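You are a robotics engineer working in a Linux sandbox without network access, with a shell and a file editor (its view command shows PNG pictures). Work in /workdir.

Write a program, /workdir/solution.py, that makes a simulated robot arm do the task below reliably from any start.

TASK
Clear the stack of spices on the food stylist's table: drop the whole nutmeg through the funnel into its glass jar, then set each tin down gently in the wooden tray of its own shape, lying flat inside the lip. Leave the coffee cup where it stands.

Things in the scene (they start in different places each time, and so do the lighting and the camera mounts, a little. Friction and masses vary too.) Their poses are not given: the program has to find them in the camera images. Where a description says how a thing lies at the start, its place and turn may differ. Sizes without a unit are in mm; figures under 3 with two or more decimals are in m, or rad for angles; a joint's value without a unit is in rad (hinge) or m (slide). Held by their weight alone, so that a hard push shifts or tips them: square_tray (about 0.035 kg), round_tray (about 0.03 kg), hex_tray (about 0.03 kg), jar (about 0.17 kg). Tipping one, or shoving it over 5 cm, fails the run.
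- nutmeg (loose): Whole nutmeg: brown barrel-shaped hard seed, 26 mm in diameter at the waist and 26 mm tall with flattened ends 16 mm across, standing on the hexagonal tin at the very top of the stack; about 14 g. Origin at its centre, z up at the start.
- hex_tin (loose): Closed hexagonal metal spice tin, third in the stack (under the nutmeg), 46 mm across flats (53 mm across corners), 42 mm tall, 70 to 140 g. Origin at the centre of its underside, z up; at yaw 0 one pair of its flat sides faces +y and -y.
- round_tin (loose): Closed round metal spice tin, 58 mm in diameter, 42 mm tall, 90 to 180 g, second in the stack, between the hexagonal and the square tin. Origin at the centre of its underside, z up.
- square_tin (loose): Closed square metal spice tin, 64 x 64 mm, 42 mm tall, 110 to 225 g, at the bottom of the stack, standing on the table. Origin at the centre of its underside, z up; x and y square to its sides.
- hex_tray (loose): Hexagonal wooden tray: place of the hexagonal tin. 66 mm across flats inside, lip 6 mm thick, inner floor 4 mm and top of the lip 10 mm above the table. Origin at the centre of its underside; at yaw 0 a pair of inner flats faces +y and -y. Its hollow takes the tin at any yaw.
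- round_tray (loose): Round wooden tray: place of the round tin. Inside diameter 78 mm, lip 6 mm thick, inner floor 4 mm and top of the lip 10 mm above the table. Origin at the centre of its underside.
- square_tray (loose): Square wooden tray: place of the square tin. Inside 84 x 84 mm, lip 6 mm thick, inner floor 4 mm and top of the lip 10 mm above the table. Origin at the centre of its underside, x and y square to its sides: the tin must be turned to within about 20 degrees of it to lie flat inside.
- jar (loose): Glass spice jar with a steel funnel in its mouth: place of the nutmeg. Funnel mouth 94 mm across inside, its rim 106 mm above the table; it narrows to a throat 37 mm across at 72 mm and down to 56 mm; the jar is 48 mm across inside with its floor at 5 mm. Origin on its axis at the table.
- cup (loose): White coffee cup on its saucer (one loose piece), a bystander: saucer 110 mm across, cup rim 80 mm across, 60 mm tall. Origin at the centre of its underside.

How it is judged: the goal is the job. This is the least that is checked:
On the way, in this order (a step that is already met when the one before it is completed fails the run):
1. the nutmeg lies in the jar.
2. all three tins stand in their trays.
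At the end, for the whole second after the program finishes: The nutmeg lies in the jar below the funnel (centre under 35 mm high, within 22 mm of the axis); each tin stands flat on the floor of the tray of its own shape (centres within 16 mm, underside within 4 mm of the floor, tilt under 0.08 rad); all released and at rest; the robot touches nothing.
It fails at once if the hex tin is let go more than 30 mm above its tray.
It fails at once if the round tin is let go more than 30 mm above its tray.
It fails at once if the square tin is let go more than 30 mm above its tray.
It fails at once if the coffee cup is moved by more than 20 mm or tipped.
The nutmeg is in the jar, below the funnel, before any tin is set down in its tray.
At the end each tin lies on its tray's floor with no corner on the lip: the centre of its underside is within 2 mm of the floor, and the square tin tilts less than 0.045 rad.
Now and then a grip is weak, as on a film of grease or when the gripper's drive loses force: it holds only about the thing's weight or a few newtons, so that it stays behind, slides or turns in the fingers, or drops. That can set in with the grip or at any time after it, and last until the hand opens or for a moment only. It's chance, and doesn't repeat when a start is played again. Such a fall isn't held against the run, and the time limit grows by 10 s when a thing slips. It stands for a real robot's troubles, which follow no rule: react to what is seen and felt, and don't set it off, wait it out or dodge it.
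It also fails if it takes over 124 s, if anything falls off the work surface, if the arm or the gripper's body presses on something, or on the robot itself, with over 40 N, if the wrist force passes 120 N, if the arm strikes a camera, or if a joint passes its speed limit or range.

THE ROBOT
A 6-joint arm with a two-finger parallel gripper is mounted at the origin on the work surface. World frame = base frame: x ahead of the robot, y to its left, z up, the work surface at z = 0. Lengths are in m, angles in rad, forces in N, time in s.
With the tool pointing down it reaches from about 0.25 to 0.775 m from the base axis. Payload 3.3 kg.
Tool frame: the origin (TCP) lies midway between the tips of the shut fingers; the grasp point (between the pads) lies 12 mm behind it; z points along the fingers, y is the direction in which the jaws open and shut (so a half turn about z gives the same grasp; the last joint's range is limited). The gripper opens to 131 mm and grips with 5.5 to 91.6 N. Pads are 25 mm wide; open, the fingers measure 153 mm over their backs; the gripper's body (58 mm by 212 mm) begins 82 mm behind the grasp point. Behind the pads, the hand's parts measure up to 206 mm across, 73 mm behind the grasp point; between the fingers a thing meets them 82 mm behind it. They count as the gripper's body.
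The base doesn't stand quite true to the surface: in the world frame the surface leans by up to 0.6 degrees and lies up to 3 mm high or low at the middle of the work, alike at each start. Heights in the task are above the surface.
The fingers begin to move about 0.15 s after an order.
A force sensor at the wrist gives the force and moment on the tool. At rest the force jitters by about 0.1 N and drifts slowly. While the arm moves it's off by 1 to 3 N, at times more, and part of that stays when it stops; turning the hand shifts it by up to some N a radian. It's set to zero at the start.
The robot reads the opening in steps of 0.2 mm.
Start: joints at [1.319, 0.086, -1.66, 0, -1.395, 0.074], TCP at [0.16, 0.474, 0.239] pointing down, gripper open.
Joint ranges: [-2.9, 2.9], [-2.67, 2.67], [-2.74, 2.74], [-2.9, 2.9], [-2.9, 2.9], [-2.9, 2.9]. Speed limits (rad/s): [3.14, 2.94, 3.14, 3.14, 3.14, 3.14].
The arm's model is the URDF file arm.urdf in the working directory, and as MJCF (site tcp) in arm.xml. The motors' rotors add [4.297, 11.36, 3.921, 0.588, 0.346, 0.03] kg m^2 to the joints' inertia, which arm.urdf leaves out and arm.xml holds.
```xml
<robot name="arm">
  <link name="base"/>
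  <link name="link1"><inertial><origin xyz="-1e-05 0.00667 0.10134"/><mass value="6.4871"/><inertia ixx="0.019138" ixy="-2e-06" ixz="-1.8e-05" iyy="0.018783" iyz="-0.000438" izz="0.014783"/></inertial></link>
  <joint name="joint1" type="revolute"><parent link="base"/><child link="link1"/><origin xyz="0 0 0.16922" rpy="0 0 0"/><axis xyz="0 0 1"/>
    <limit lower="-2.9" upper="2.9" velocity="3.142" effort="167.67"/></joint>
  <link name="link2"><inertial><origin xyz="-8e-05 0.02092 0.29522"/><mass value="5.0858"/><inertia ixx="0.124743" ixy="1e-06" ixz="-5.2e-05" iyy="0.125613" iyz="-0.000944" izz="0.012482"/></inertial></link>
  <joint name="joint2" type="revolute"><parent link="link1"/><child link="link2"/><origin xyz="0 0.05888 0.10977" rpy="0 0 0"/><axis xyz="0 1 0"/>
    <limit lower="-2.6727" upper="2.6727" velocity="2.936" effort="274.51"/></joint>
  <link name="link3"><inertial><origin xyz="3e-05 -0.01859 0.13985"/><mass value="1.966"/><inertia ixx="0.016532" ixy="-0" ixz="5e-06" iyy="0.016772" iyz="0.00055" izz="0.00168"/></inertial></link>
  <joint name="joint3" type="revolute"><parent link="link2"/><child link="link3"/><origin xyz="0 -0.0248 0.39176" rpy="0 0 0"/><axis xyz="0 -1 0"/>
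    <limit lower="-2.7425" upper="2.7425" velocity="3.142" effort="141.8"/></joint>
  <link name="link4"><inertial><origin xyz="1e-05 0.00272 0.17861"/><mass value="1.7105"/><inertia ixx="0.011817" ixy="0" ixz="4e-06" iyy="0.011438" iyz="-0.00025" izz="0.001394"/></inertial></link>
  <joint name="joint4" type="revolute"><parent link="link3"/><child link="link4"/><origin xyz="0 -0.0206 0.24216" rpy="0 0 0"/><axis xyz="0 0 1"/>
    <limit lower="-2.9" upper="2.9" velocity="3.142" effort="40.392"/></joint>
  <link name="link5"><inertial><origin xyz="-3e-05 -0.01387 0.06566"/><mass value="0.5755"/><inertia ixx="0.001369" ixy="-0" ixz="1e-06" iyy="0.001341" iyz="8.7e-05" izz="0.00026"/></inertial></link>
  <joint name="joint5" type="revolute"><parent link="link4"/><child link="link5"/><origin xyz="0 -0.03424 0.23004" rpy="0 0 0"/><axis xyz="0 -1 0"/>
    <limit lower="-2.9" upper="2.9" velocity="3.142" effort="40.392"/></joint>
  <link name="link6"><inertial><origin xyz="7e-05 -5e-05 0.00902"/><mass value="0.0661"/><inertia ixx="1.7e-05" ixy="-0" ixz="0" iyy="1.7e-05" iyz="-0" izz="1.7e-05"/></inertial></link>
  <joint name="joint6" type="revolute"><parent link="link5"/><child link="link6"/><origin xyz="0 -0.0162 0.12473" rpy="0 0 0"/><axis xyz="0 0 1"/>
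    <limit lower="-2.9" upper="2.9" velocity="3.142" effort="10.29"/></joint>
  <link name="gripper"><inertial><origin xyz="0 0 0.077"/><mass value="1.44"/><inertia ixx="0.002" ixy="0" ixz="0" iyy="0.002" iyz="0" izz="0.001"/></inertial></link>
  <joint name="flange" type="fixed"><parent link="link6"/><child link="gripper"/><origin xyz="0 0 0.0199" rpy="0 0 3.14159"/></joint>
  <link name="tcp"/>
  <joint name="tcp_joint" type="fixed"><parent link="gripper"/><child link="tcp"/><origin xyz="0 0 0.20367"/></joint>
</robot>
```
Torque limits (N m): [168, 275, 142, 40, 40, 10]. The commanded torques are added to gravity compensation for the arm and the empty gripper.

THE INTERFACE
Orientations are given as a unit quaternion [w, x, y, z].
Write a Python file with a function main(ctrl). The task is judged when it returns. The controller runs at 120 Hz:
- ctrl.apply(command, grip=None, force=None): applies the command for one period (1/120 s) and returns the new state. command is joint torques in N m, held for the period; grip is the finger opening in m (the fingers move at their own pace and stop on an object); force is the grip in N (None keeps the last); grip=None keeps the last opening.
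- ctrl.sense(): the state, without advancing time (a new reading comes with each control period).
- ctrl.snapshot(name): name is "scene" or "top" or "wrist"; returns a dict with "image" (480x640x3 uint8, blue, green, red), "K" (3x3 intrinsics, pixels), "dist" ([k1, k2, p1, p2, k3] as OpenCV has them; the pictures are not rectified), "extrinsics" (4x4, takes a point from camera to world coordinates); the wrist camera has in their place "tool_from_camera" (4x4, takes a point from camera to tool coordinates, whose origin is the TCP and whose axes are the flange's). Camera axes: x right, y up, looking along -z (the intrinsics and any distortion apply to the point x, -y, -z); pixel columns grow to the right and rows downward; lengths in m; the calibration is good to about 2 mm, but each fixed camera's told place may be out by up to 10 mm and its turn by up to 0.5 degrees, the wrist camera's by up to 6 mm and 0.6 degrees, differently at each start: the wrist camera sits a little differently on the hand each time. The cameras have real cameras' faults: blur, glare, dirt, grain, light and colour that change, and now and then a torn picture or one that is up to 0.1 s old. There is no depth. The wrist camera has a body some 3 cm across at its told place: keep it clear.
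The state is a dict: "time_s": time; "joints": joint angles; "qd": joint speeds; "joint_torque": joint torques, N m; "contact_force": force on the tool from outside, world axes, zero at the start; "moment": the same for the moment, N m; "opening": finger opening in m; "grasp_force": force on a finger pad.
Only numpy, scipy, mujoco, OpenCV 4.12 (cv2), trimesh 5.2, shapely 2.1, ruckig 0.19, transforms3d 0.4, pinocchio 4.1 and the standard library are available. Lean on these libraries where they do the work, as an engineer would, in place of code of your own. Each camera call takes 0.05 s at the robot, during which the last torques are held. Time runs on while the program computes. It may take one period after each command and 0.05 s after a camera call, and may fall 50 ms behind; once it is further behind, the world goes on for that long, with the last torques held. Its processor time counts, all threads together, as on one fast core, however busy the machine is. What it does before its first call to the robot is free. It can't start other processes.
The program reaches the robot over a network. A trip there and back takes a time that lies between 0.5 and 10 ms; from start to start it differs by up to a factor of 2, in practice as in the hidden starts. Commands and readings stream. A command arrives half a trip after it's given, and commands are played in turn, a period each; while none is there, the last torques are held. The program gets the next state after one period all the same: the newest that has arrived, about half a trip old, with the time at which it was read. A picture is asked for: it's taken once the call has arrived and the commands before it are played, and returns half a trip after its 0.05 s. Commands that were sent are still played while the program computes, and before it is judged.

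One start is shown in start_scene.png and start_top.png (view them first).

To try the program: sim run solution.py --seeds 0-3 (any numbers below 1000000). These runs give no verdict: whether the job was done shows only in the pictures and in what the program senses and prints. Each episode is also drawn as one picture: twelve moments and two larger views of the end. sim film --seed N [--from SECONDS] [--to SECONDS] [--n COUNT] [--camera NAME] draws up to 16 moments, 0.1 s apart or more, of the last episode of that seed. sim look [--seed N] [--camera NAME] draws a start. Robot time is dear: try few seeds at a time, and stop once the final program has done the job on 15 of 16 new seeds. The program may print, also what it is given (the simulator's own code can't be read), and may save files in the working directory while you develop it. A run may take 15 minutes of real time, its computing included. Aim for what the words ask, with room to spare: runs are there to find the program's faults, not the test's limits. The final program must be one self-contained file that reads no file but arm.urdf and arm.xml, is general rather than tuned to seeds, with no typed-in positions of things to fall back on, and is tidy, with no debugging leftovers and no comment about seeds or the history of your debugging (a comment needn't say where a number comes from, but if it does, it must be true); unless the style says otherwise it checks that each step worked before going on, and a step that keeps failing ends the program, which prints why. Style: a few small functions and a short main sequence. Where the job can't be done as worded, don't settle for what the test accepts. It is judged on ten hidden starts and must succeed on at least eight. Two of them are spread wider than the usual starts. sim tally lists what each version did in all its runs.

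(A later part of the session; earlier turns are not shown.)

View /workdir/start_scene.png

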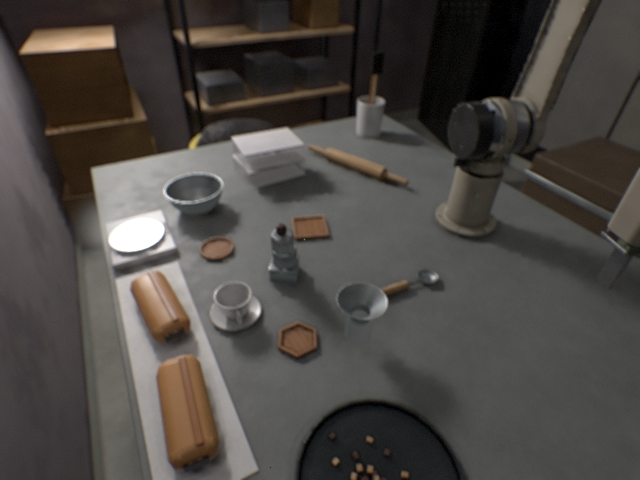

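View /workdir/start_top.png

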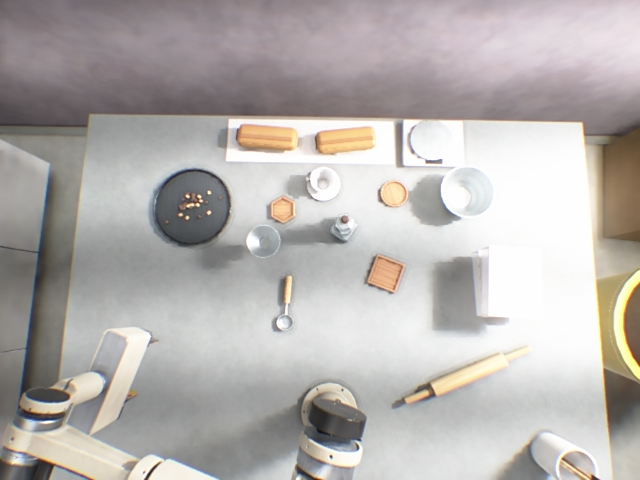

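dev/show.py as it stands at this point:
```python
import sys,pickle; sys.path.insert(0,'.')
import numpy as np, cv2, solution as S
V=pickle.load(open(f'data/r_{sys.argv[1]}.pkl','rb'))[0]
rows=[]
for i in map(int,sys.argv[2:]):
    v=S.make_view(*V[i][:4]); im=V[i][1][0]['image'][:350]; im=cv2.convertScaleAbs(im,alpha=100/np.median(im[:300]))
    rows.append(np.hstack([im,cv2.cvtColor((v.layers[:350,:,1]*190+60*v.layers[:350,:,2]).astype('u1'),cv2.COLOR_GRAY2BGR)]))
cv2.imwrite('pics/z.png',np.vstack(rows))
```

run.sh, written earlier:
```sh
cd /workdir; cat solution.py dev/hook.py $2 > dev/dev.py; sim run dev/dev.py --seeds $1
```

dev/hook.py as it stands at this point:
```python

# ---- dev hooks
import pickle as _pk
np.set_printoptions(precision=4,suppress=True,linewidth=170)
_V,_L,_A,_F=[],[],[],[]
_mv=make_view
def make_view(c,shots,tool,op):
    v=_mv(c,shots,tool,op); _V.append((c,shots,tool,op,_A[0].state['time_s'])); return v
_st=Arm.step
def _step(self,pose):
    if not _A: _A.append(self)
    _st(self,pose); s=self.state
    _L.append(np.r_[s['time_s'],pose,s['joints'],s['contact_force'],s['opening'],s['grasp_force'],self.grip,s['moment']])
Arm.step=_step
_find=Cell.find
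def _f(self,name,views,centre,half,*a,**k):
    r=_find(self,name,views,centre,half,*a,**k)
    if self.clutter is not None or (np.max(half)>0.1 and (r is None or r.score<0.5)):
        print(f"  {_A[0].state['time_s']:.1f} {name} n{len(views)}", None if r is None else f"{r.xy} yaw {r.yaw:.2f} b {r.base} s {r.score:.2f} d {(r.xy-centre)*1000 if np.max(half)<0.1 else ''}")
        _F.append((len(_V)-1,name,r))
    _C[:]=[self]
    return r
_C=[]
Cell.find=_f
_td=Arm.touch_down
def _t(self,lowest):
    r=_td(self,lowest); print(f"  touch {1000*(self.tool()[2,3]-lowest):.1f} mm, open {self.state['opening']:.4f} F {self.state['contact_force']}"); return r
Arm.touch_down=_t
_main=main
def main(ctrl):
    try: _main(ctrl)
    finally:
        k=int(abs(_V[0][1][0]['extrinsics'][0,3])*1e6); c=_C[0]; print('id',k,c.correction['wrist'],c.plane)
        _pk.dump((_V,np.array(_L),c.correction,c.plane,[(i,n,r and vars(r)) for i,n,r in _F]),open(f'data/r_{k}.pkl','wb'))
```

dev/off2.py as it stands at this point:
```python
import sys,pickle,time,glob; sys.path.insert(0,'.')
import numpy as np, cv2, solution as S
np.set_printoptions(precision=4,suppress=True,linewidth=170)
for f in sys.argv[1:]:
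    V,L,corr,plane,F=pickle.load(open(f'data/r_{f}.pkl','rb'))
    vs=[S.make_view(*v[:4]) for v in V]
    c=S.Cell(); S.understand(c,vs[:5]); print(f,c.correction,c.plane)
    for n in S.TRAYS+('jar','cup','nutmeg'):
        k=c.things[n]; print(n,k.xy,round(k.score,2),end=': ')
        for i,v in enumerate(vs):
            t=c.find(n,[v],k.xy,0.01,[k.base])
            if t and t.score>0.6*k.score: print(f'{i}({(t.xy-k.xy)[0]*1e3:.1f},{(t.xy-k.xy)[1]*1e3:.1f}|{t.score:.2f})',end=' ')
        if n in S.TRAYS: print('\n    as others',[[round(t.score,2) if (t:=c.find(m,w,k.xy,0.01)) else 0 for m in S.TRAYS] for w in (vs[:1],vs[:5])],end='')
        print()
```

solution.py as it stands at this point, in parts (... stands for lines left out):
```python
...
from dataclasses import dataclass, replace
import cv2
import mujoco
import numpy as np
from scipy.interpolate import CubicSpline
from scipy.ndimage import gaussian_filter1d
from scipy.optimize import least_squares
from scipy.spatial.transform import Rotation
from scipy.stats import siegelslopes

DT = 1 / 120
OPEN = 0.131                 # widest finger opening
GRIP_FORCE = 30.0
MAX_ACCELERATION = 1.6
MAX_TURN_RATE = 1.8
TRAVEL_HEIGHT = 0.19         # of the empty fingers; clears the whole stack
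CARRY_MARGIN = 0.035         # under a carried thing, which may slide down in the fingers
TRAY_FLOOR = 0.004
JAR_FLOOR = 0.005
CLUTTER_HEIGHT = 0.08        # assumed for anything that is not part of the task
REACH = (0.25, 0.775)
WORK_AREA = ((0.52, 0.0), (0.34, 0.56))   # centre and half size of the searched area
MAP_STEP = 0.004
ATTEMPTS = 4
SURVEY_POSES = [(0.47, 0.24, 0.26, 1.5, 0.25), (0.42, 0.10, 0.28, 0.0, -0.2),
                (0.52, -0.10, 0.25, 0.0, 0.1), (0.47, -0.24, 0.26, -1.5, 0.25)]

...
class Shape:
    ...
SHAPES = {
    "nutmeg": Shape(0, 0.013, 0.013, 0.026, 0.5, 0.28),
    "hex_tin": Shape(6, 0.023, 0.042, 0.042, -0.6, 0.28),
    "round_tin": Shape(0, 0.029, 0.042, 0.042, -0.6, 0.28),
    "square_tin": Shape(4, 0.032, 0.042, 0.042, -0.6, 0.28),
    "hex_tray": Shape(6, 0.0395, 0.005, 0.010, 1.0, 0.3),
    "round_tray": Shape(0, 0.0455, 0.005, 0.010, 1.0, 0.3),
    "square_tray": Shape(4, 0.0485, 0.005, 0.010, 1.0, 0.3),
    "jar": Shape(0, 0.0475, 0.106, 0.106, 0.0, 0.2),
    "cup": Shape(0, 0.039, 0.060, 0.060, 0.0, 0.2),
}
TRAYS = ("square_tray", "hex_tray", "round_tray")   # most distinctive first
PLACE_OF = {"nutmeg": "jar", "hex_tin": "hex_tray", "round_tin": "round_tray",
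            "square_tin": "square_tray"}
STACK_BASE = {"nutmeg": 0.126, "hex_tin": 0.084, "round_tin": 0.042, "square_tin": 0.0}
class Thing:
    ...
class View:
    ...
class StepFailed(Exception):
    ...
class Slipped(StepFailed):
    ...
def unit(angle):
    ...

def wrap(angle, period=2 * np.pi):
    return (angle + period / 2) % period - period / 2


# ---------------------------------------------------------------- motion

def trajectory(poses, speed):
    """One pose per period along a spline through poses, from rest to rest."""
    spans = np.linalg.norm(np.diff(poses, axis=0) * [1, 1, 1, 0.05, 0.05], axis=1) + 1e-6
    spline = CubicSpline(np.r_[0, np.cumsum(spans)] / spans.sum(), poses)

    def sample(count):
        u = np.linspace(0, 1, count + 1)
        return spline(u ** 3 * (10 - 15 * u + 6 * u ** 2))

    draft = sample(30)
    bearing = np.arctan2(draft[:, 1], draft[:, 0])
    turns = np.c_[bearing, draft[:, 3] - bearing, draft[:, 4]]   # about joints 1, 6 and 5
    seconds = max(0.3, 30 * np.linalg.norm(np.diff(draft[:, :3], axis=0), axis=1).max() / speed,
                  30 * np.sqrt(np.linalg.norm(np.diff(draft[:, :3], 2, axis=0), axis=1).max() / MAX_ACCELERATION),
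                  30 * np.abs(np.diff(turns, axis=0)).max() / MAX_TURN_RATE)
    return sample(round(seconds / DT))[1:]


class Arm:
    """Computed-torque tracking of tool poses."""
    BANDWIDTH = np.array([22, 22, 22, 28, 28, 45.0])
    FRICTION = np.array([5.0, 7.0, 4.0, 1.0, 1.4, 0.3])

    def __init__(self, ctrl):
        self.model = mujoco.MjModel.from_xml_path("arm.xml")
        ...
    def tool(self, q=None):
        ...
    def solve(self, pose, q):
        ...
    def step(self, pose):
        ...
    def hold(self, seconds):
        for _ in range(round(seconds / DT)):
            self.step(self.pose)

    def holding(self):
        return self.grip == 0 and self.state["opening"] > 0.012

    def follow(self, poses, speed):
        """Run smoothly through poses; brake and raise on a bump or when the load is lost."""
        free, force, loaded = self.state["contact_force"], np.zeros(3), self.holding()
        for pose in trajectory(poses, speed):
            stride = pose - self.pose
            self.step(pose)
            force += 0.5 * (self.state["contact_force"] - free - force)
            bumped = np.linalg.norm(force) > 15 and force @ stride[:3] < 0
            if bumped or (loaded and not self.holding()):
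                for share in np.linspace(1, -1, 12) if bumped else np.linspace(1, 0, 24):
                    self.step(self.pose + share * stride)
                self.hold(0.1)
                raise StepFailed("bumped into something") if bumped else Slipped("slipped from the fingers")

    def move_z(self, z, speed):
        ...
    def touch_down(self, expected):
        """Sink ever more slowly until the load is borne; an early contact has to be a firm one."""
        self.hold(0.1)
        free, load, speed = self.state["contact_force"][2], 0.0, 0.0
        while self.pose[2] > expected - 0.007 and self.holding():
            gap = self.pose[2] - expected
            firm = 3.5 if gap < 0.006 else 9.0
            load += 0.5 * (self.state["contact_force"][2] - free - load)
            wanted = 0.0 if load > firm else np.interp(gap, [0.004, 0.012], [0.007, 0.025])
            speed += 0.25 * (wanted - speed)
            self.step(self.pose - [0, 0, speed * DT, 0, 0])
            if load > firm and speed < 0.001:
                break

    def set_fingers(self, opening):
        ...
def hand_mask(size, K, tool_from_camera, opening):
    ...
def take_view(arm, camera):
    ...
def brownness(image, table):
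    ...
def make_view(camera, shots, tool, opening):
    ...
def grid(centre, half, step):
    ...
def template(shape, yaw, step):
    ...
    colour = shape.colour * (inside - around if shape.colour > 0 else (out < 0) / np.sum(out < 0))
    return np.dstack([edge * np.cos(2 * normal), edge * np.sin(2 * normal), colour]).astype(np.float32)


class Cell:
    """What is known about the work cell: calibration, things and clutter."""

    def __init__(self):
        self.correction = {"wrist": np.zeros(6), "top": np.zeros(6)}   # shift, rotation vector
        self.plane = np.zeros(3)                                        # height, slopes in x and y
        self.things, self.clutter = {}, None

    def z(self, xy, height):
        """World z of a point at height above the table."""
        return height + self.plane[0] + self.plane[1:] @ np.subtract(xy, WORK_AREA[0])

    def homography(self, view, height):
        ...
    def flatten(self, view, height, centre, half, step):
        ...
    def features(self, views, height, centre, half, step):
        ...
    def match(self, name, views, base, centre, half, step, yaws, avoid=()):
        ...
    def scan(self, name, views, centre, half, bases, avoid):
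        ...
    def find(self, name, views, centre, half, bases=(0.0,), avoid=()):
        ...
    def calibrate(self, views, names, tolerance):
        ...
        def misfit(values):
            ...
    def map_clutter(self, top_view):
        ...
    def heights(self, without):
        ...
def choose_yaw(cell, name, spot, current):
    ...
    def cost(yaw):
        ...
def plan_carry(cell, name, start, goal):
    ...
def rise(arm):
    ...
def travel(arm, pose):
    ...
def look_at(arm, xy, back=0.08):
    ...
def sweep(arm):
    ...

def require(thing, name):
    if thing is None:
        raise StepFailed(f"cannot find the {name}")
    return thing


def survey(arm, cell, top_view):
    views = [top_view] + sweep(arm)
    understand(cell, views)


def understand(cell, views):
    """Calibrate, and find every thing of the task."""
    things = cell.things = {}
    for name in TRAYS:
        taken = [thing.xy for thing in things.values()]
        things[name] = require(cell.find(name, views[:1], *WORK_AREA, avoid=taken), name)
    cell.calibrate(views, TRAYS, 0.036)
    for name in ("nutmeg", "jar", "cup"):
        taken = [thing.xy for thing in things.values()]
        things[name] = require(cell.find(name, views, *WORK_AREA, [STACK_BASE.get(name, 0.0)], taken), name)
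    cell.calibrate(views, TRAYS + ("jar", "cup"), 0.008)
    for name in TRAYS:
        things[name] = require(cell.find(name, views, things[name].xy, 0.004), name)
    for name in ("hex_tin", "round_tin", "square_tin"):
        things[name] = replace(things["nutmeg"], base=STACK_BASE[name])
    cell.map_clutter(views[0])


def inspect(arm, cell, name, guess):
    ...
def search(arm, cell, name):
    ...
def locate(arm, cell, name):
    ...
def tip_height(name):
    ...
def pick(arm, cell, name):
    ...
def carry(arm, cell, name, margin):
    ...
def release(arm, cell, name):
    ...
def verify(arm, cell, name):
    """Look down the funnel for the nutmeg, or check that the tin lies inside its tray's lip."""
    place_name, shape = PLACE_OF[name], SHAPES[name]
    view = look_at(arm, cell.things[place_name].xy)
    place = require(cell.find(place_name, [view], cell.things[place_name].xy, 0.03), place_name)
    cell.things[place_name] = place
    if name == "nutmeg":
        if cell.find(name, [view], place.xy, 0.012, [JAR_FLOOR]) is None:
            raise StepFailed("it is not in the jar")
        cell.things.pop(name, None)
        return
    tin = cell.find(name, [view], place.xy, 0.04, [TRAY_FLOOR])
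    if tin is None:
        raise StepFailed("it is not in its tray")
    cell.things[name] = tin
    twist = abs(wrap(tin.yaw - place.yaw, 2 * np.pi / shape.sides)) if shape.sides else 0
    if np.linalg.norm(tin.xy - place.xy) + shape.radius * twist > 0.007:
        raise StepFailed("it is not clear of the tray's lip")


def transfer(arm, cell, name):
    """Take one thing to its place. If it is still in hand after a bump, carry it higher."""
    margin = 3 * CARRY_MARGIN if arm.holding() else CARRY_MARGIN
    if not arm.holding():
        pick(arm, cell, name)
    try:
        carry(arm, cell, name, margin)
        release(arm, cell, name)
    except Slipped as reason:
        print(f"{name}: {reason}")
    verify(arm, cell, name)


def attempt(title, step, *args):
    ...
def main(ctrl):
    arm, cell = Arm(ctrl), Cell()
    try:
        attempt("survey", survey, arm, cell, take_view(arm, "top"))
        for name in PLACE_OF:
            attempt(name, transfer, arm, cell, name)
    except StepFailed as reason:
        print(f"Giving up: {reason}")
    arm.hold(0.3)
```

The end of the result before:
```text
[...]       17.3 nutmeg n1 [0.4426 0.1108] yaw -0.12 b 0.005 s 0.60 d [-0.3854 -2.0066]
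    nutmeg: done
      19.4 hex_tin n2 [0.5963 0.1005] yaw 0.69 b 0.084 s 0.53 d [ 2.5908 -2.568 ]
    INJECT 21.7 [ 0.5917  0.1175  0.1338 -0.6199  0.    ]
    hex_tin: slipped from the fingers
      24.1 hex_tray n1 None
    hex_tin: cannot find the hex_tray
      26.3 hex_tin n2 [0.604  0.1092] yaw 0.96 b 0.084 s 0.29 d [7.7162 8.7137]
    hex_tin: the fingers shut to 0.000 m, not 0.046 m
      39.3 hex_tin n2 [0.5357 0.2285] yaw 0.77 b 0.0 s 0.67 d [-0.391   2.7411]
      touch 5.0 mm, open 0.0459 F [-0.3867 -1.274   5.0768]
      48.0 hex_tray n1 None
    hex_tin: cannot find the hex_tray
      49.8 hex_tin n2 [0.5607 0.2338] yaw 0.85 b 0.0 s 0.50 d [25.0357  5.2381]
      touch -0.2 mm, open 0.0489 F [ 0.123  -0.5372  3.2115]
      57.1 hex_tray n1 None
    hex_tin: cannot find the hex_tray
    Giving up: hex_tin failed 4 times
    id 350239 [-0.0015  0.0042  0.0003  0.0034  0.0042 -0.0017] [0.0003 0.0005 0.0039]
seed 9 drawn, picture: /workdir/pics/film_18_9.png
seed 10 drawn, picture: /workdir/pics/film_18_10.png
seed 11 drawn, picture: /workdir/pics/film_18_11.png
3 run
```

```bash
cd /workdir; rm data/r_358316.pkl data/r_382560.pkl; sim film --seed 11 --from 21.5 --to 24 --n 12 --camera scene; sim film --seed 10 --from 40.5 --to 43 --n 12 --camera wrist; python3 dev/show.py 350239 10 17 19 21
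```

View /workdir/pics/film_18_11.png

View /workdir/pics/z.png

```text
picture: /workdir/pics/part_0_11.png
picture: /workdir/pics/part_1_10.png
```

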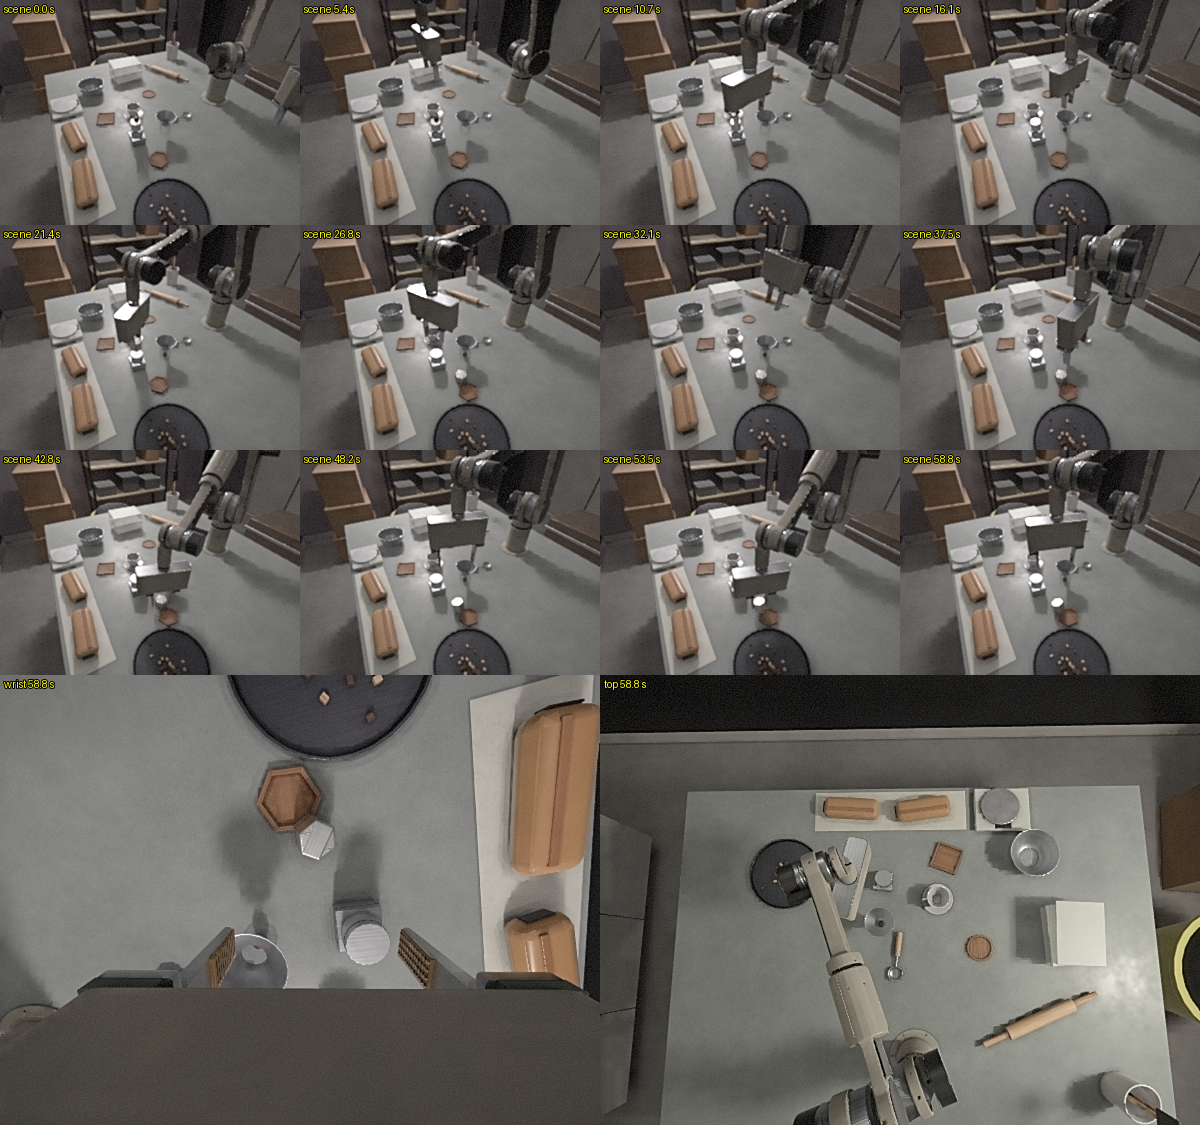

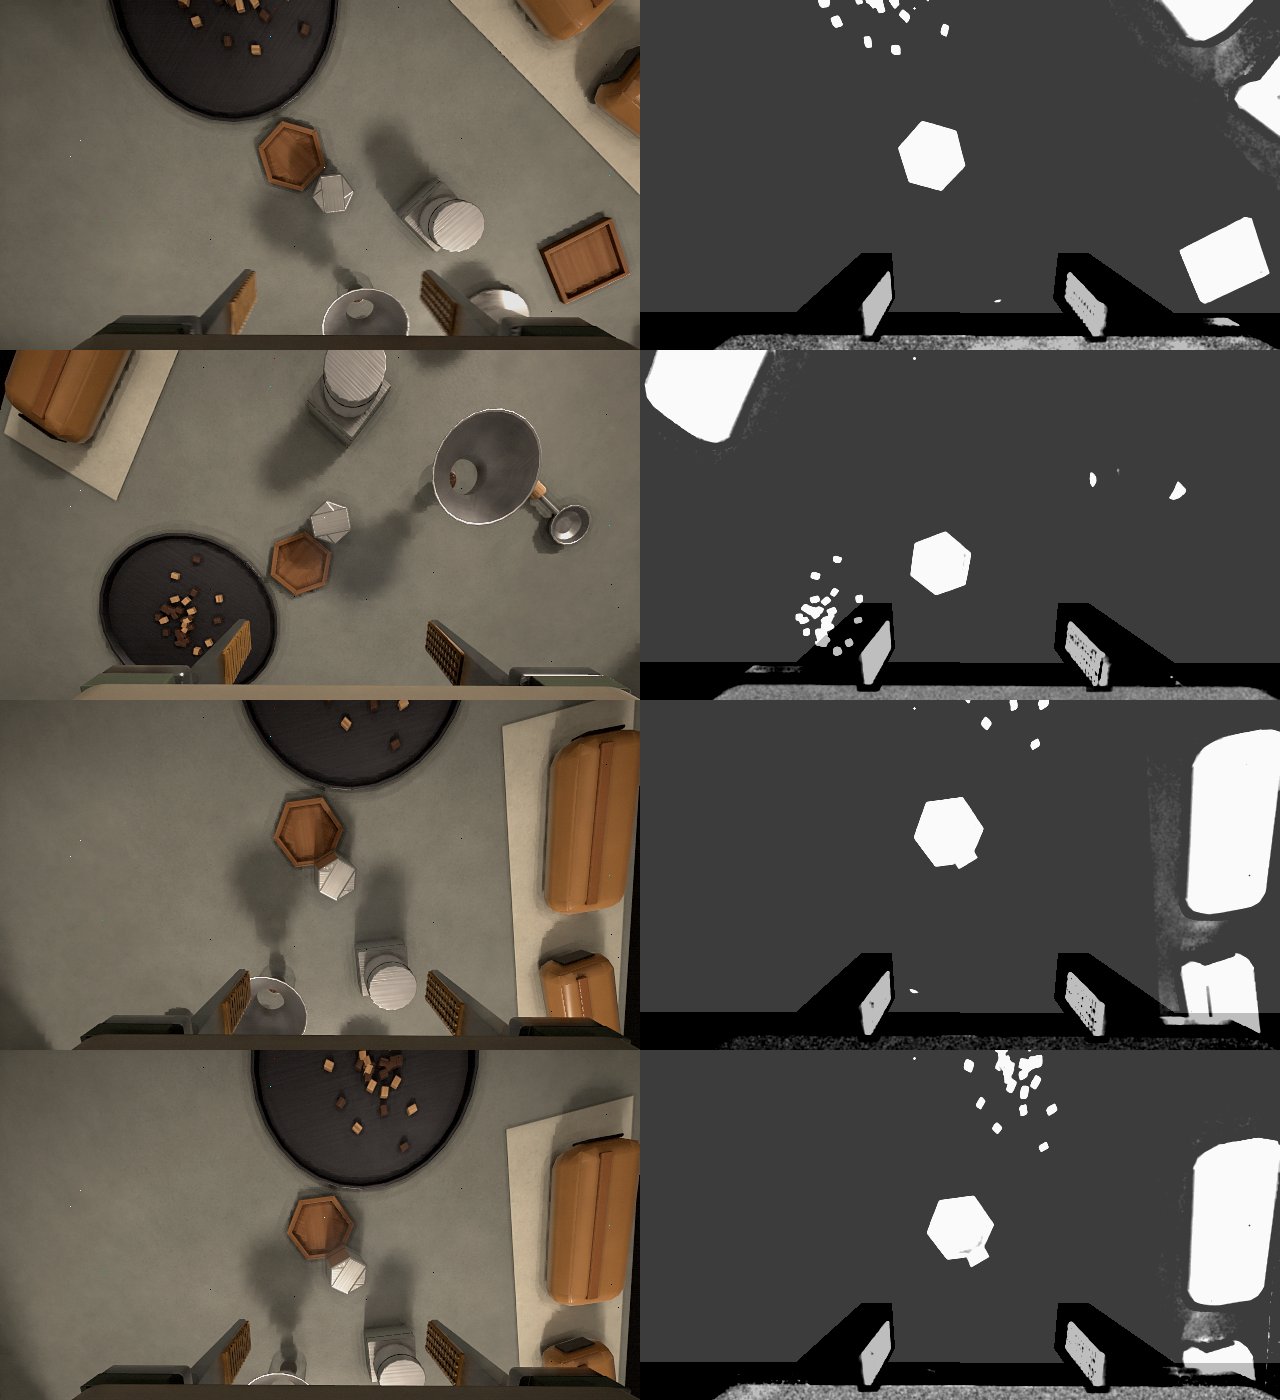

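```bash
cd /workdir; python3 - <<'E'
s=open('solution.py').read()
def rep(a,b):
    global s
    assert s.count(a)==1,a
    s=s.replace(a,b)
a=s.index('def trajectory'); b=s.index('class Arm:')
s=s[:a]+s[b:]
rep('''    def follow(self''','''    def trajectory(self, poses, speed):
        """One pose per period along a spline through poses, from rest to rest."""
        spans = np.linalg.norm(np.diff(poses, axis=0) * [1, 1, 1, 0.05, 0.05], axis=1) + 1e-6
        spline = CubicSpline(np.r_[0, np.cumsum(spans)] / spans.sum(), poses)

        def sample(count):
            u = np.linspace(0, 1, count + 1)
            return spline(u ** 3 * (10 - 15 * u + 6 * u ** 2))

        draft, joints = sample(25), [self.q]
        for pose in draft[1:]:
            joints.append(self.solve(pose, joints[-1]))
        step, change = (np.linalg.norm(np.diff(draft[:, :3], n, axis=0), axis=1).max() for n in (1, 2))
        seconds = 25 * max(step / speed, np.sqrt(change / MAX_ACCELERATION),
                           np.abs(np.diff(joints, axis=0)).max() / MAX_JOINT_SPEED)
        return sample(round(max(seconds, 0.3) / DT))[1:]

    def follow(self''')
rep("in trajectory(poses","in self.trajectory(poses")
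rep("MAX_TURN_RATE = 1.8","MAX_JOINT_SPEED = 1.8")
rep("REACH = (0.25, 0.775)","REACH = (0.24, 0.79)")
rep("[0.007, 0.025]","[0.007, 0.02]")
rep("cell.things[place_name].xy, 0.03), place_name)","cell.things[place_name].xy, 0.08), place_name)")
rep("""        print(f"{name}: {reason}")
    verify""","""        print(f"{name}: {reason}")
        if np.linalg.norm(arm.pose[:2] - cell.things[name].xy) > 0.02:
            del cell.things[name]   # it did not fall back to where it stood
    verify""")
rep('''def survey(arm, cell, top_view):
    views = [top_view] + sweep(arm)
    understand(cell, views)
''','''def survey(arm, cell, parked):
    """A top view with the arm parked aside, then a sweep with the wrist camera."""
    travel(arm, parked)
    find_things(cell, [take_view(arm, "top")] + sweep(arm))
''')
rep("def understand(","def find_things(")
rep('take_view(arm, "top"))\n        for','arm.pose)\n        for')
rep("    things = cell.things = {}\n","    cell.reset()\n    things = cell.things\n")
rep('''    def __init__(self):
        self.correction''','''    def __init__(self):
        self.reset()

    def reset(self):
        self.correction''')
open('solution.py','w').write(s)
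h=open('dev/hook.py').read()
h=h.replace("_V.append((c,shots,","m=dict(shots[0]); a,b,d=(x['image'] for x in shots); m['image']=np.maximum(np.minimum(a,b),np.minimum(np.maximum(a,b),d)); _V.append((c,[m]*3,")
open('dev/hook.py','w').write(h)
E
sed -i 's/S.understand/S.find_things/' dev/off*.py
(cat dev/inject.py; echo "_WHICH=('round_tin','square_tin')") > dev/i2.py; bash dev/run.sh 11 dev/i1.py;  bash dev/run.sh 12-14 dev/i2.py
```

View /workdir/pics/part_0_11.png

```text
seed 11: ran (93.44 s, 7.86 s of it while the program computed)
  peaks (forces smoothed over 0.04 s; joint_speed as a share of its limit): {'wrist_N': 11.94, 'joint_speed': 0.58}
  printed:
      7.0 round_tray n1 [0.8502 0.0198] yaw -0.12 b 0.0 s 0.47 d 
    survey: cannot find the round_tray
      18.6 round_tray n1 [0.8503 0.0197] yaw -0.12 b 0.0 s 0.47 d 
    survey: cannot find the round_tray
    survey: done
      35.6 nutmeg n2 [0.5939 0.1043] yaw -0.12 b 0.126 s 0.62 d [0.4338 1.5067]
    INJECT 38.9 [ 0.4657  0.0559  0.148  -1.1672  0.    ]
    nutmeg: slipped from the fingers
      41.1 jar n1 [0.4431 0.1131] yaw -0.12 b 0.0 s 0.69 d [-0.6673  0.4195]
      41.1 nutmeg n1 [0.4401 0.1104] yaw -0.12 b 0.005 s 0.63 d [-3.0399 -2.7607]
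    nutmeg: done
      43.3 hex_tin n2 [0.5963 0.1006] yaw 0.69 b 0.084 s 0.51 d [ 2.7962 -2.2253]
    INJECT 45.6 [ 0.5915  0.1183  0.1339 -0.6096  0.    ]
    hex_tin: slipped from the fingers
      48.0 hex_tray n1 [0.5396 0.3106] yaw 0.30 b 0.0 s 0.98 d [-16.8142  63.5391]
      48.0 hex_tin n1 None
    hex_tin: it is not in its tray
      57.4 hex_tin n2 [0.5566 0.2229] yaw 0.24 b 0.0 s 0.60 d [0.7375 1.8783]
      touch 0.1 mm, open 0.0459 F [-0.6028 -0.4263  7.0326]
      67.6 hex_tray n1 [0.5398 0.3098] yaw 0.30 b 0.0 s 0.96 d [ 0.157  -0.8231]
      67.6 hex_tin n1 [0.54   0.3101] yaw 0.30 b 0.004 s 0.79 d [0.1895 0.375 ]
    hex_tin: done
      70.0 round_tin n2 [0.5957 0.1002] yaw -0.12 b 0.042 s 0.44 d [ 2.1742 -2.6318]
      touch 3.2 mm, open 0.0576 F [-1.3864  1.2473 12.1028]
      79.6 round_tray n1 [ 0.3575 -0.2313] yaw -0.12 b 0.0 s 0.95 d [ 1.2118 -1.1238]
      79.6 round_tin n1 [ 0.3556 -0.232 ] yaw -0.12 b 0.004 s 0.68 d [-1.9128 -0.7052]
    round_tin: done
      82.3 square_tin n2 [0.5942 0.1032] yaw 1.46 b 0.0 s 0.62 d [0.7299 0.3846]
      touch 4.8 mm, open 0.0638 F [-0.6353  0.3114  5.4695]
      91.7 square_tray n1 [ 0.6798 -0.124 ] yaw 1.20 b 0.0 s 0.97 d [0.1851 0.5556]
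      91.7 square_tin n1 [ 0.678  -0.1248] yaw 1.20 b 0.004 s 0.79 d [-1.8445 -0.8028]
    square_tin: done
    id 350239 [-0.0015  0.0042 -0.0001  0.0033  0.0044 -0.0009] [0.0004 0.001  0.0036]
seed 11 drawn, picture: /workdir/pics/film_19_11.png
1 run
seed 12: ran (109.19 s, 3.97 s of it while the program computed)
  peaks (forces smoothed over 0.04 s; joint_speed as a share of its limit): {'wrist_N': 23.96, 'joint_speed': 0.58}
  printed:
      7.0 nutmeg n5 [0.4502 0.0872] yaw -0.12 b 0.126 s 0.50 d 
    survey: done
      12.2 nutmeg n2 [0.4484 0.0869] yaw -0.12 b 0.126 s 0.59 d [-1.8305 -0.2746]
      19.3 jar n1 [ 0.5497 -0.1773] yaw -0.12 b 0.0 s 0.76 d [-0.8113 -0.2186]
      19.3 nutmeg n1 [ 0.5534 -0.179 ] yaw -0.12 b 0.005 s 0.51 d [ 3.6353 -1.6877]
    nutmeg: done
      21.7 hex_tin n2 [0.4514 0.088 ] yaw 0.88 b 0.084 s 0.58 d [1.2542 0.7836]
      touch -0.9 mm, open 0.0459 F [-1.067  -0.0638  6.048 ]
      30.2 hex_tray n1 [0.6628 0.1432] yaw 0.48 b 0.0 s 0.94 d [0.113  0.2449]
      30.2 hex_tin n1 [0.6614 0.142 ] yaw 0.48 b 0.004 s 0.85 d [-1.4295 -1.2219]
    hex_tin: done
      32.5 round_tin n2 [0.4536 0.0866] yaw -0.12 b 0.042 s 0.52 d [ 3.3907 -0.6266]
    INJECT 35.3 [ 0.4884  0.068   0.0932 -0.12    0.    ]
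    round_tin: slipped from the fingers
      37.9 round_tray n1 [ 0.6564 -0.1687] yaw -0.12 b 0.0 s 0.92 d [0.4496 0.9506]
      37.9 round_tin n1 None
    round_tin: it is not in its tray
      46.5 round_tin n2 [0.5225 0.0264] yaw -0.12 b 0.0 s 0.58 d [-0.1703  2.3907]
      touch 0.5 mm, open 0.0576 F [-0.0178  1.3868  4.327 ]
      56.3 round_tray n1 [ 0.6567 -0.1684] yaw -0.12 b 0.0 s 0.84 d [0.2686 0.2916]
      56.3 round_tin n1 [ 0.6558 -0.1701] yaw -0.12 b 0.004 s 0.83 d [-0.9006 -1.6581]
    round_tin: done
      58.9 square_tin n2 [0.4558 0.0892] yaw 1.35 b 0.0 s 0.69 d [5.5842 2.0303]
    INJECT 62.7 [0.4122 0.3204 0.0625 1.1567 0.    ]
      touch 26.9 mm, open 0.0118 F [ 0.4774 -1.5481  7.9918]
    square_tin: bumped into something
      67.7 square_tin n2 None
      77.4 square_tin n2 [0.4676 0.3034] yaw 1.20 b 0.0 s 0.84 d [-1.556  -1.4187]
      touch 2.4 mm, open 0.0640 F [-1.5952 -0.4585  8.1448]
      86.6 square_tray n1 [0.4593 0.3053] yaw 1.20 b 0.0 s 0.75 d [ 47.7974 -18.6535]
      86.6 square_tin n1 None
    square_tin: it is not in its tray
      88.6 square_tin n2 None
      98.3 square_tin n2 [0.3989 0.3288] yaw 1.18 b 0.0 s 0.63 d [-0.5072 -1.7921]
      touch -0.3 mm, open 0.0640 F [-0.6827  1.0872  3.7758]
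      107.5 square_tray n1 [0.4591 0.3057] yaw 1.20 b 0.0 s 0.90 d [-0.2133  0.3704]
      107.5 square_tin n1 [0.4631 0.3109] yaw 1.20 b 0.004 s 0.78 d [4.0257 5.1704]
    square_tin: done
    id 362802 [ 0.0008  0.0003 -0.0047  0.0021 -0.0043 -0.0025] [ 0.0018 -0.0022  0.0044]
seed 13: ran (86.81 s, 3.12 s of it while the program computed)
  peaks (forces smoothed over 0.04 s; joint_speed as a share of its limit): {'wrist_N': 8.85, 'joint_speed': 0.58}
  printed:
    survey: done
      11.3 nutmeg n2 [ 0.5591 -0.1986] yaw -0.12 b 0.126 s 0.76 d [-0.1152  1.1746]
      18.5 jar n1 [0.4288 0.0213] yaw -0.12 b 0.0 s 0.77 d [-1.4756  0.2506]
      18.5 nutmeg n1 [0.4238 0.0221] yaw -0.12 b 0.005 s 0.73 d [-4.9916  0.8064]
    nutmeg: done
      20.9 hex_tin n2 [ 0.561  -0.1998] yaw 0.35 b 0.084 s 0.60 d [ 1.7561 -0.0105]
      touch -0.5 mm, open 0.0459 F [-0.383   0.7763  5.4015]
      28.9 hex_tray n1 [ 0.6965 -0.1697] yaw 0.43 b 0.0 s 0.98 d [-0.3305  0.271 ]
      28.9 hex_tin n1 [ 0.6963 -0.1713] yaw 0.43 b 0.004 s 0.75 d [-0.2137 -1.6098]
    hex_tin: done
      31.1 round_tin n2 [ 0.5602 -0.1978] yaw -0.12 b 0.042 s 0.46 d [0.931  1.9324]
    INJECT 35.0 [0.5695 0.0134 0.0703 0.2608 0.    ]
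    round_tin: slipped from the fingers
      37.9 round_tray n1 [0.3529 0.2813] yaw -0.12 b 0.0 s 0.98 d [ 0.6666 -0.2668]
      37.9 round_tin n1 None
    round_tin: it is not in its tray
      46.6 round_tin n2 [0.5473 0.0855] yaw -0.12 b 0.0 s 0.65 d [-1.0655 -0.3637]
      touch 1.7 mm, open 0.0576 F [-0.3459 -1.34    8.7416]
      56.2 round_tray n1 [0.3528 0.2813] yaw -0.12 b 0.0 s 0.97 d [-0.0364  0.0262]
      56.2 round_tin n1 [0.3536 0.2802] yaw -0.12 b 0.004 s 0.76 d [ 0.7958 -1.0835]
    round_tin: done
      59.4 square_tin n2 [ 0.5585 -0.1944] yaw 0.75 b 0.0 s 0.64 d [-0.778  5.381]
    INJECT 63.6 [ 0.5546 -0.0353  0.1073  0.884   0.    ]
    square_tin: slipped from the fingers
      66.2 square_tray n1 [0.5059 0.1686] yaw 1.07 b 0.0 s 0.98 d [1.3606 0.4376]
      66.2 square_tin n1 None
    square_tin: it is not in its tray
      75.0 square_tin n2 [0.5621 0.0299] yaw 0.77 b 0.0 s 0.65 d [-1.0994 -0.2941]
      touch 0.6 mm, open 0.0640 F [-0.9412 -0.609   7.9228]
      85.1 square_tray n1 [0.5046 0.1681] yaw 1.07 b 0.0 s 0.96 d [-1.281  -0.5232]
      85.1 square_tin n1 [0.5074 0.1695] yaw 1.09 b 0.004 s 0.82 d [2.7795 1.4042]
    square_tin: done
    id 379670 [-0.0017  0.0011 -0.0032 -0.0011  0.0035  0.0009] [0.0019 0.0004 0.0007]
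seed 14: ran (95.5 s, 3.62 s of it while the program computed)
  peaks (forces smoothed over 0.04 s; joint_speed as a share of its limit): {'wrist_N': 31.75, 'joint_speed': 0.58}
  printed:
    survey: done
      11.5 nutmeg n2 [ 0.57   -0.2655] yaw -0.12 b 0.126 s 0.67 d [-0.4281  0.7117]
      19.5 jar n1 [0.6346 0.1894] yaw -0.12 b 0.0 s 0.74 d [-0.5062  0.7536]
      19.5 nutmeg n1 [0.6315 0.19  ] yaw -0.12 b 0.005 s 0.55 d [-3.0671  0.5656]
    nutmeg: done
      22.4 hex_tin n2 [ 0.574 -0.266] yaw -0.02 b 0.084 s 0.61 d [3.581  0.1812]
      touch -0.3 mm, open 0.0459 F [-1.0715 -0.163   8.5794]
      32.7 hex_tray n1 [0.4559 0.2535] yaw 0.54 b 0.0 s 0.98 d [0.5131 0.2045]
      32.7 hex_tin n1 [0.4559 0.2522] yaw 0.54 b 0.004 s 0.78 d [-0.0181 -1.3891]
    hex_tin: done
      36.0 round_tin n2 [ 0.5741 -0.2685] yaw -0.12 b 0.042 s 0.48 d [ 3.6763 -2.2491]
    INJECT 39.9 [0.5735 0.0582 0.0618 1.1646 0.    ]
    round_tin: slipped from the fingers
      42.5 round_tray n1 [0.6028 0.0888] yaw -0.12 b 0.0 s 0.95 d [-0.3382 -0.5243]
      42.5 round_tin n1 [0.6073 0.0879] yaw -0.12 b 0.004 s 0.69 d [ 4.537  -0.8999]
    round_tin: done
      45.1 square_tin n2 [ 0.5746 -0.2694] yaw 0.37 b 0.0 s 0.66 d [ 4.1604 -3.1853]
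    INJECT 49.5 [ 0.3966 -0.2722  0.0617 -1.3479  0.    ]
      touch 27.6 mm, open 0.0256 F [-6.4482 -1.5556 31.6397]
    square_tin: bumped into something
      54.2 square_tin n2 None
      63.5 square_tin n2 [ 0.4574 -0.2609] yaw 0.22 b 0.0 s 0.80 d [0.5772 0.9535]
      touch 2.4 mm, open 0.0640 F [-0.4807  1.4587  9.0072]
      73.0 square_tray n1 [ 0.4471 -0.2613] yaw 0.22 b 0.0 s 0.77 d [50.5906 10.9534]
      73.0 square_tin n1 None
    square_tin: it is not in its tray
      75.0 square_tin n2 None
      84.4 square_tin n2 [ 0.3827 -0.2759] yaw 0.20 b 0.0 s 0.66 d [ 4.9404 -1.5064]
      touch -0.3 mm, open 0.0640 F [-0.1154 -1.013   4.8781]
      93.8 square_tray n1 [ 0.4468 -0.2612] yaw 0.22 b 0.0 s 0.94 d [-0.3052  0.0666]
      93.8 square_tin n1 [ 0.4473 -0.2657] yaw 0.22 b 0.004 s 0.83 d [ 0.5593 -4.511 ]
    square_tin: done
    id 375933 [-0.0009  0.0019 -0.0007  0.0034 -0.004  -0.0005] [ 0.0029 -0.0042  0.0026]
seed 12 drawn, picture: /workdir/pics/film_22_12.png
seed 13 drawn, picture: /workdir/pics/film_22_13.png
seed 14 drawn, picture: /workdir/pics/film_22_14.png
3 run
```

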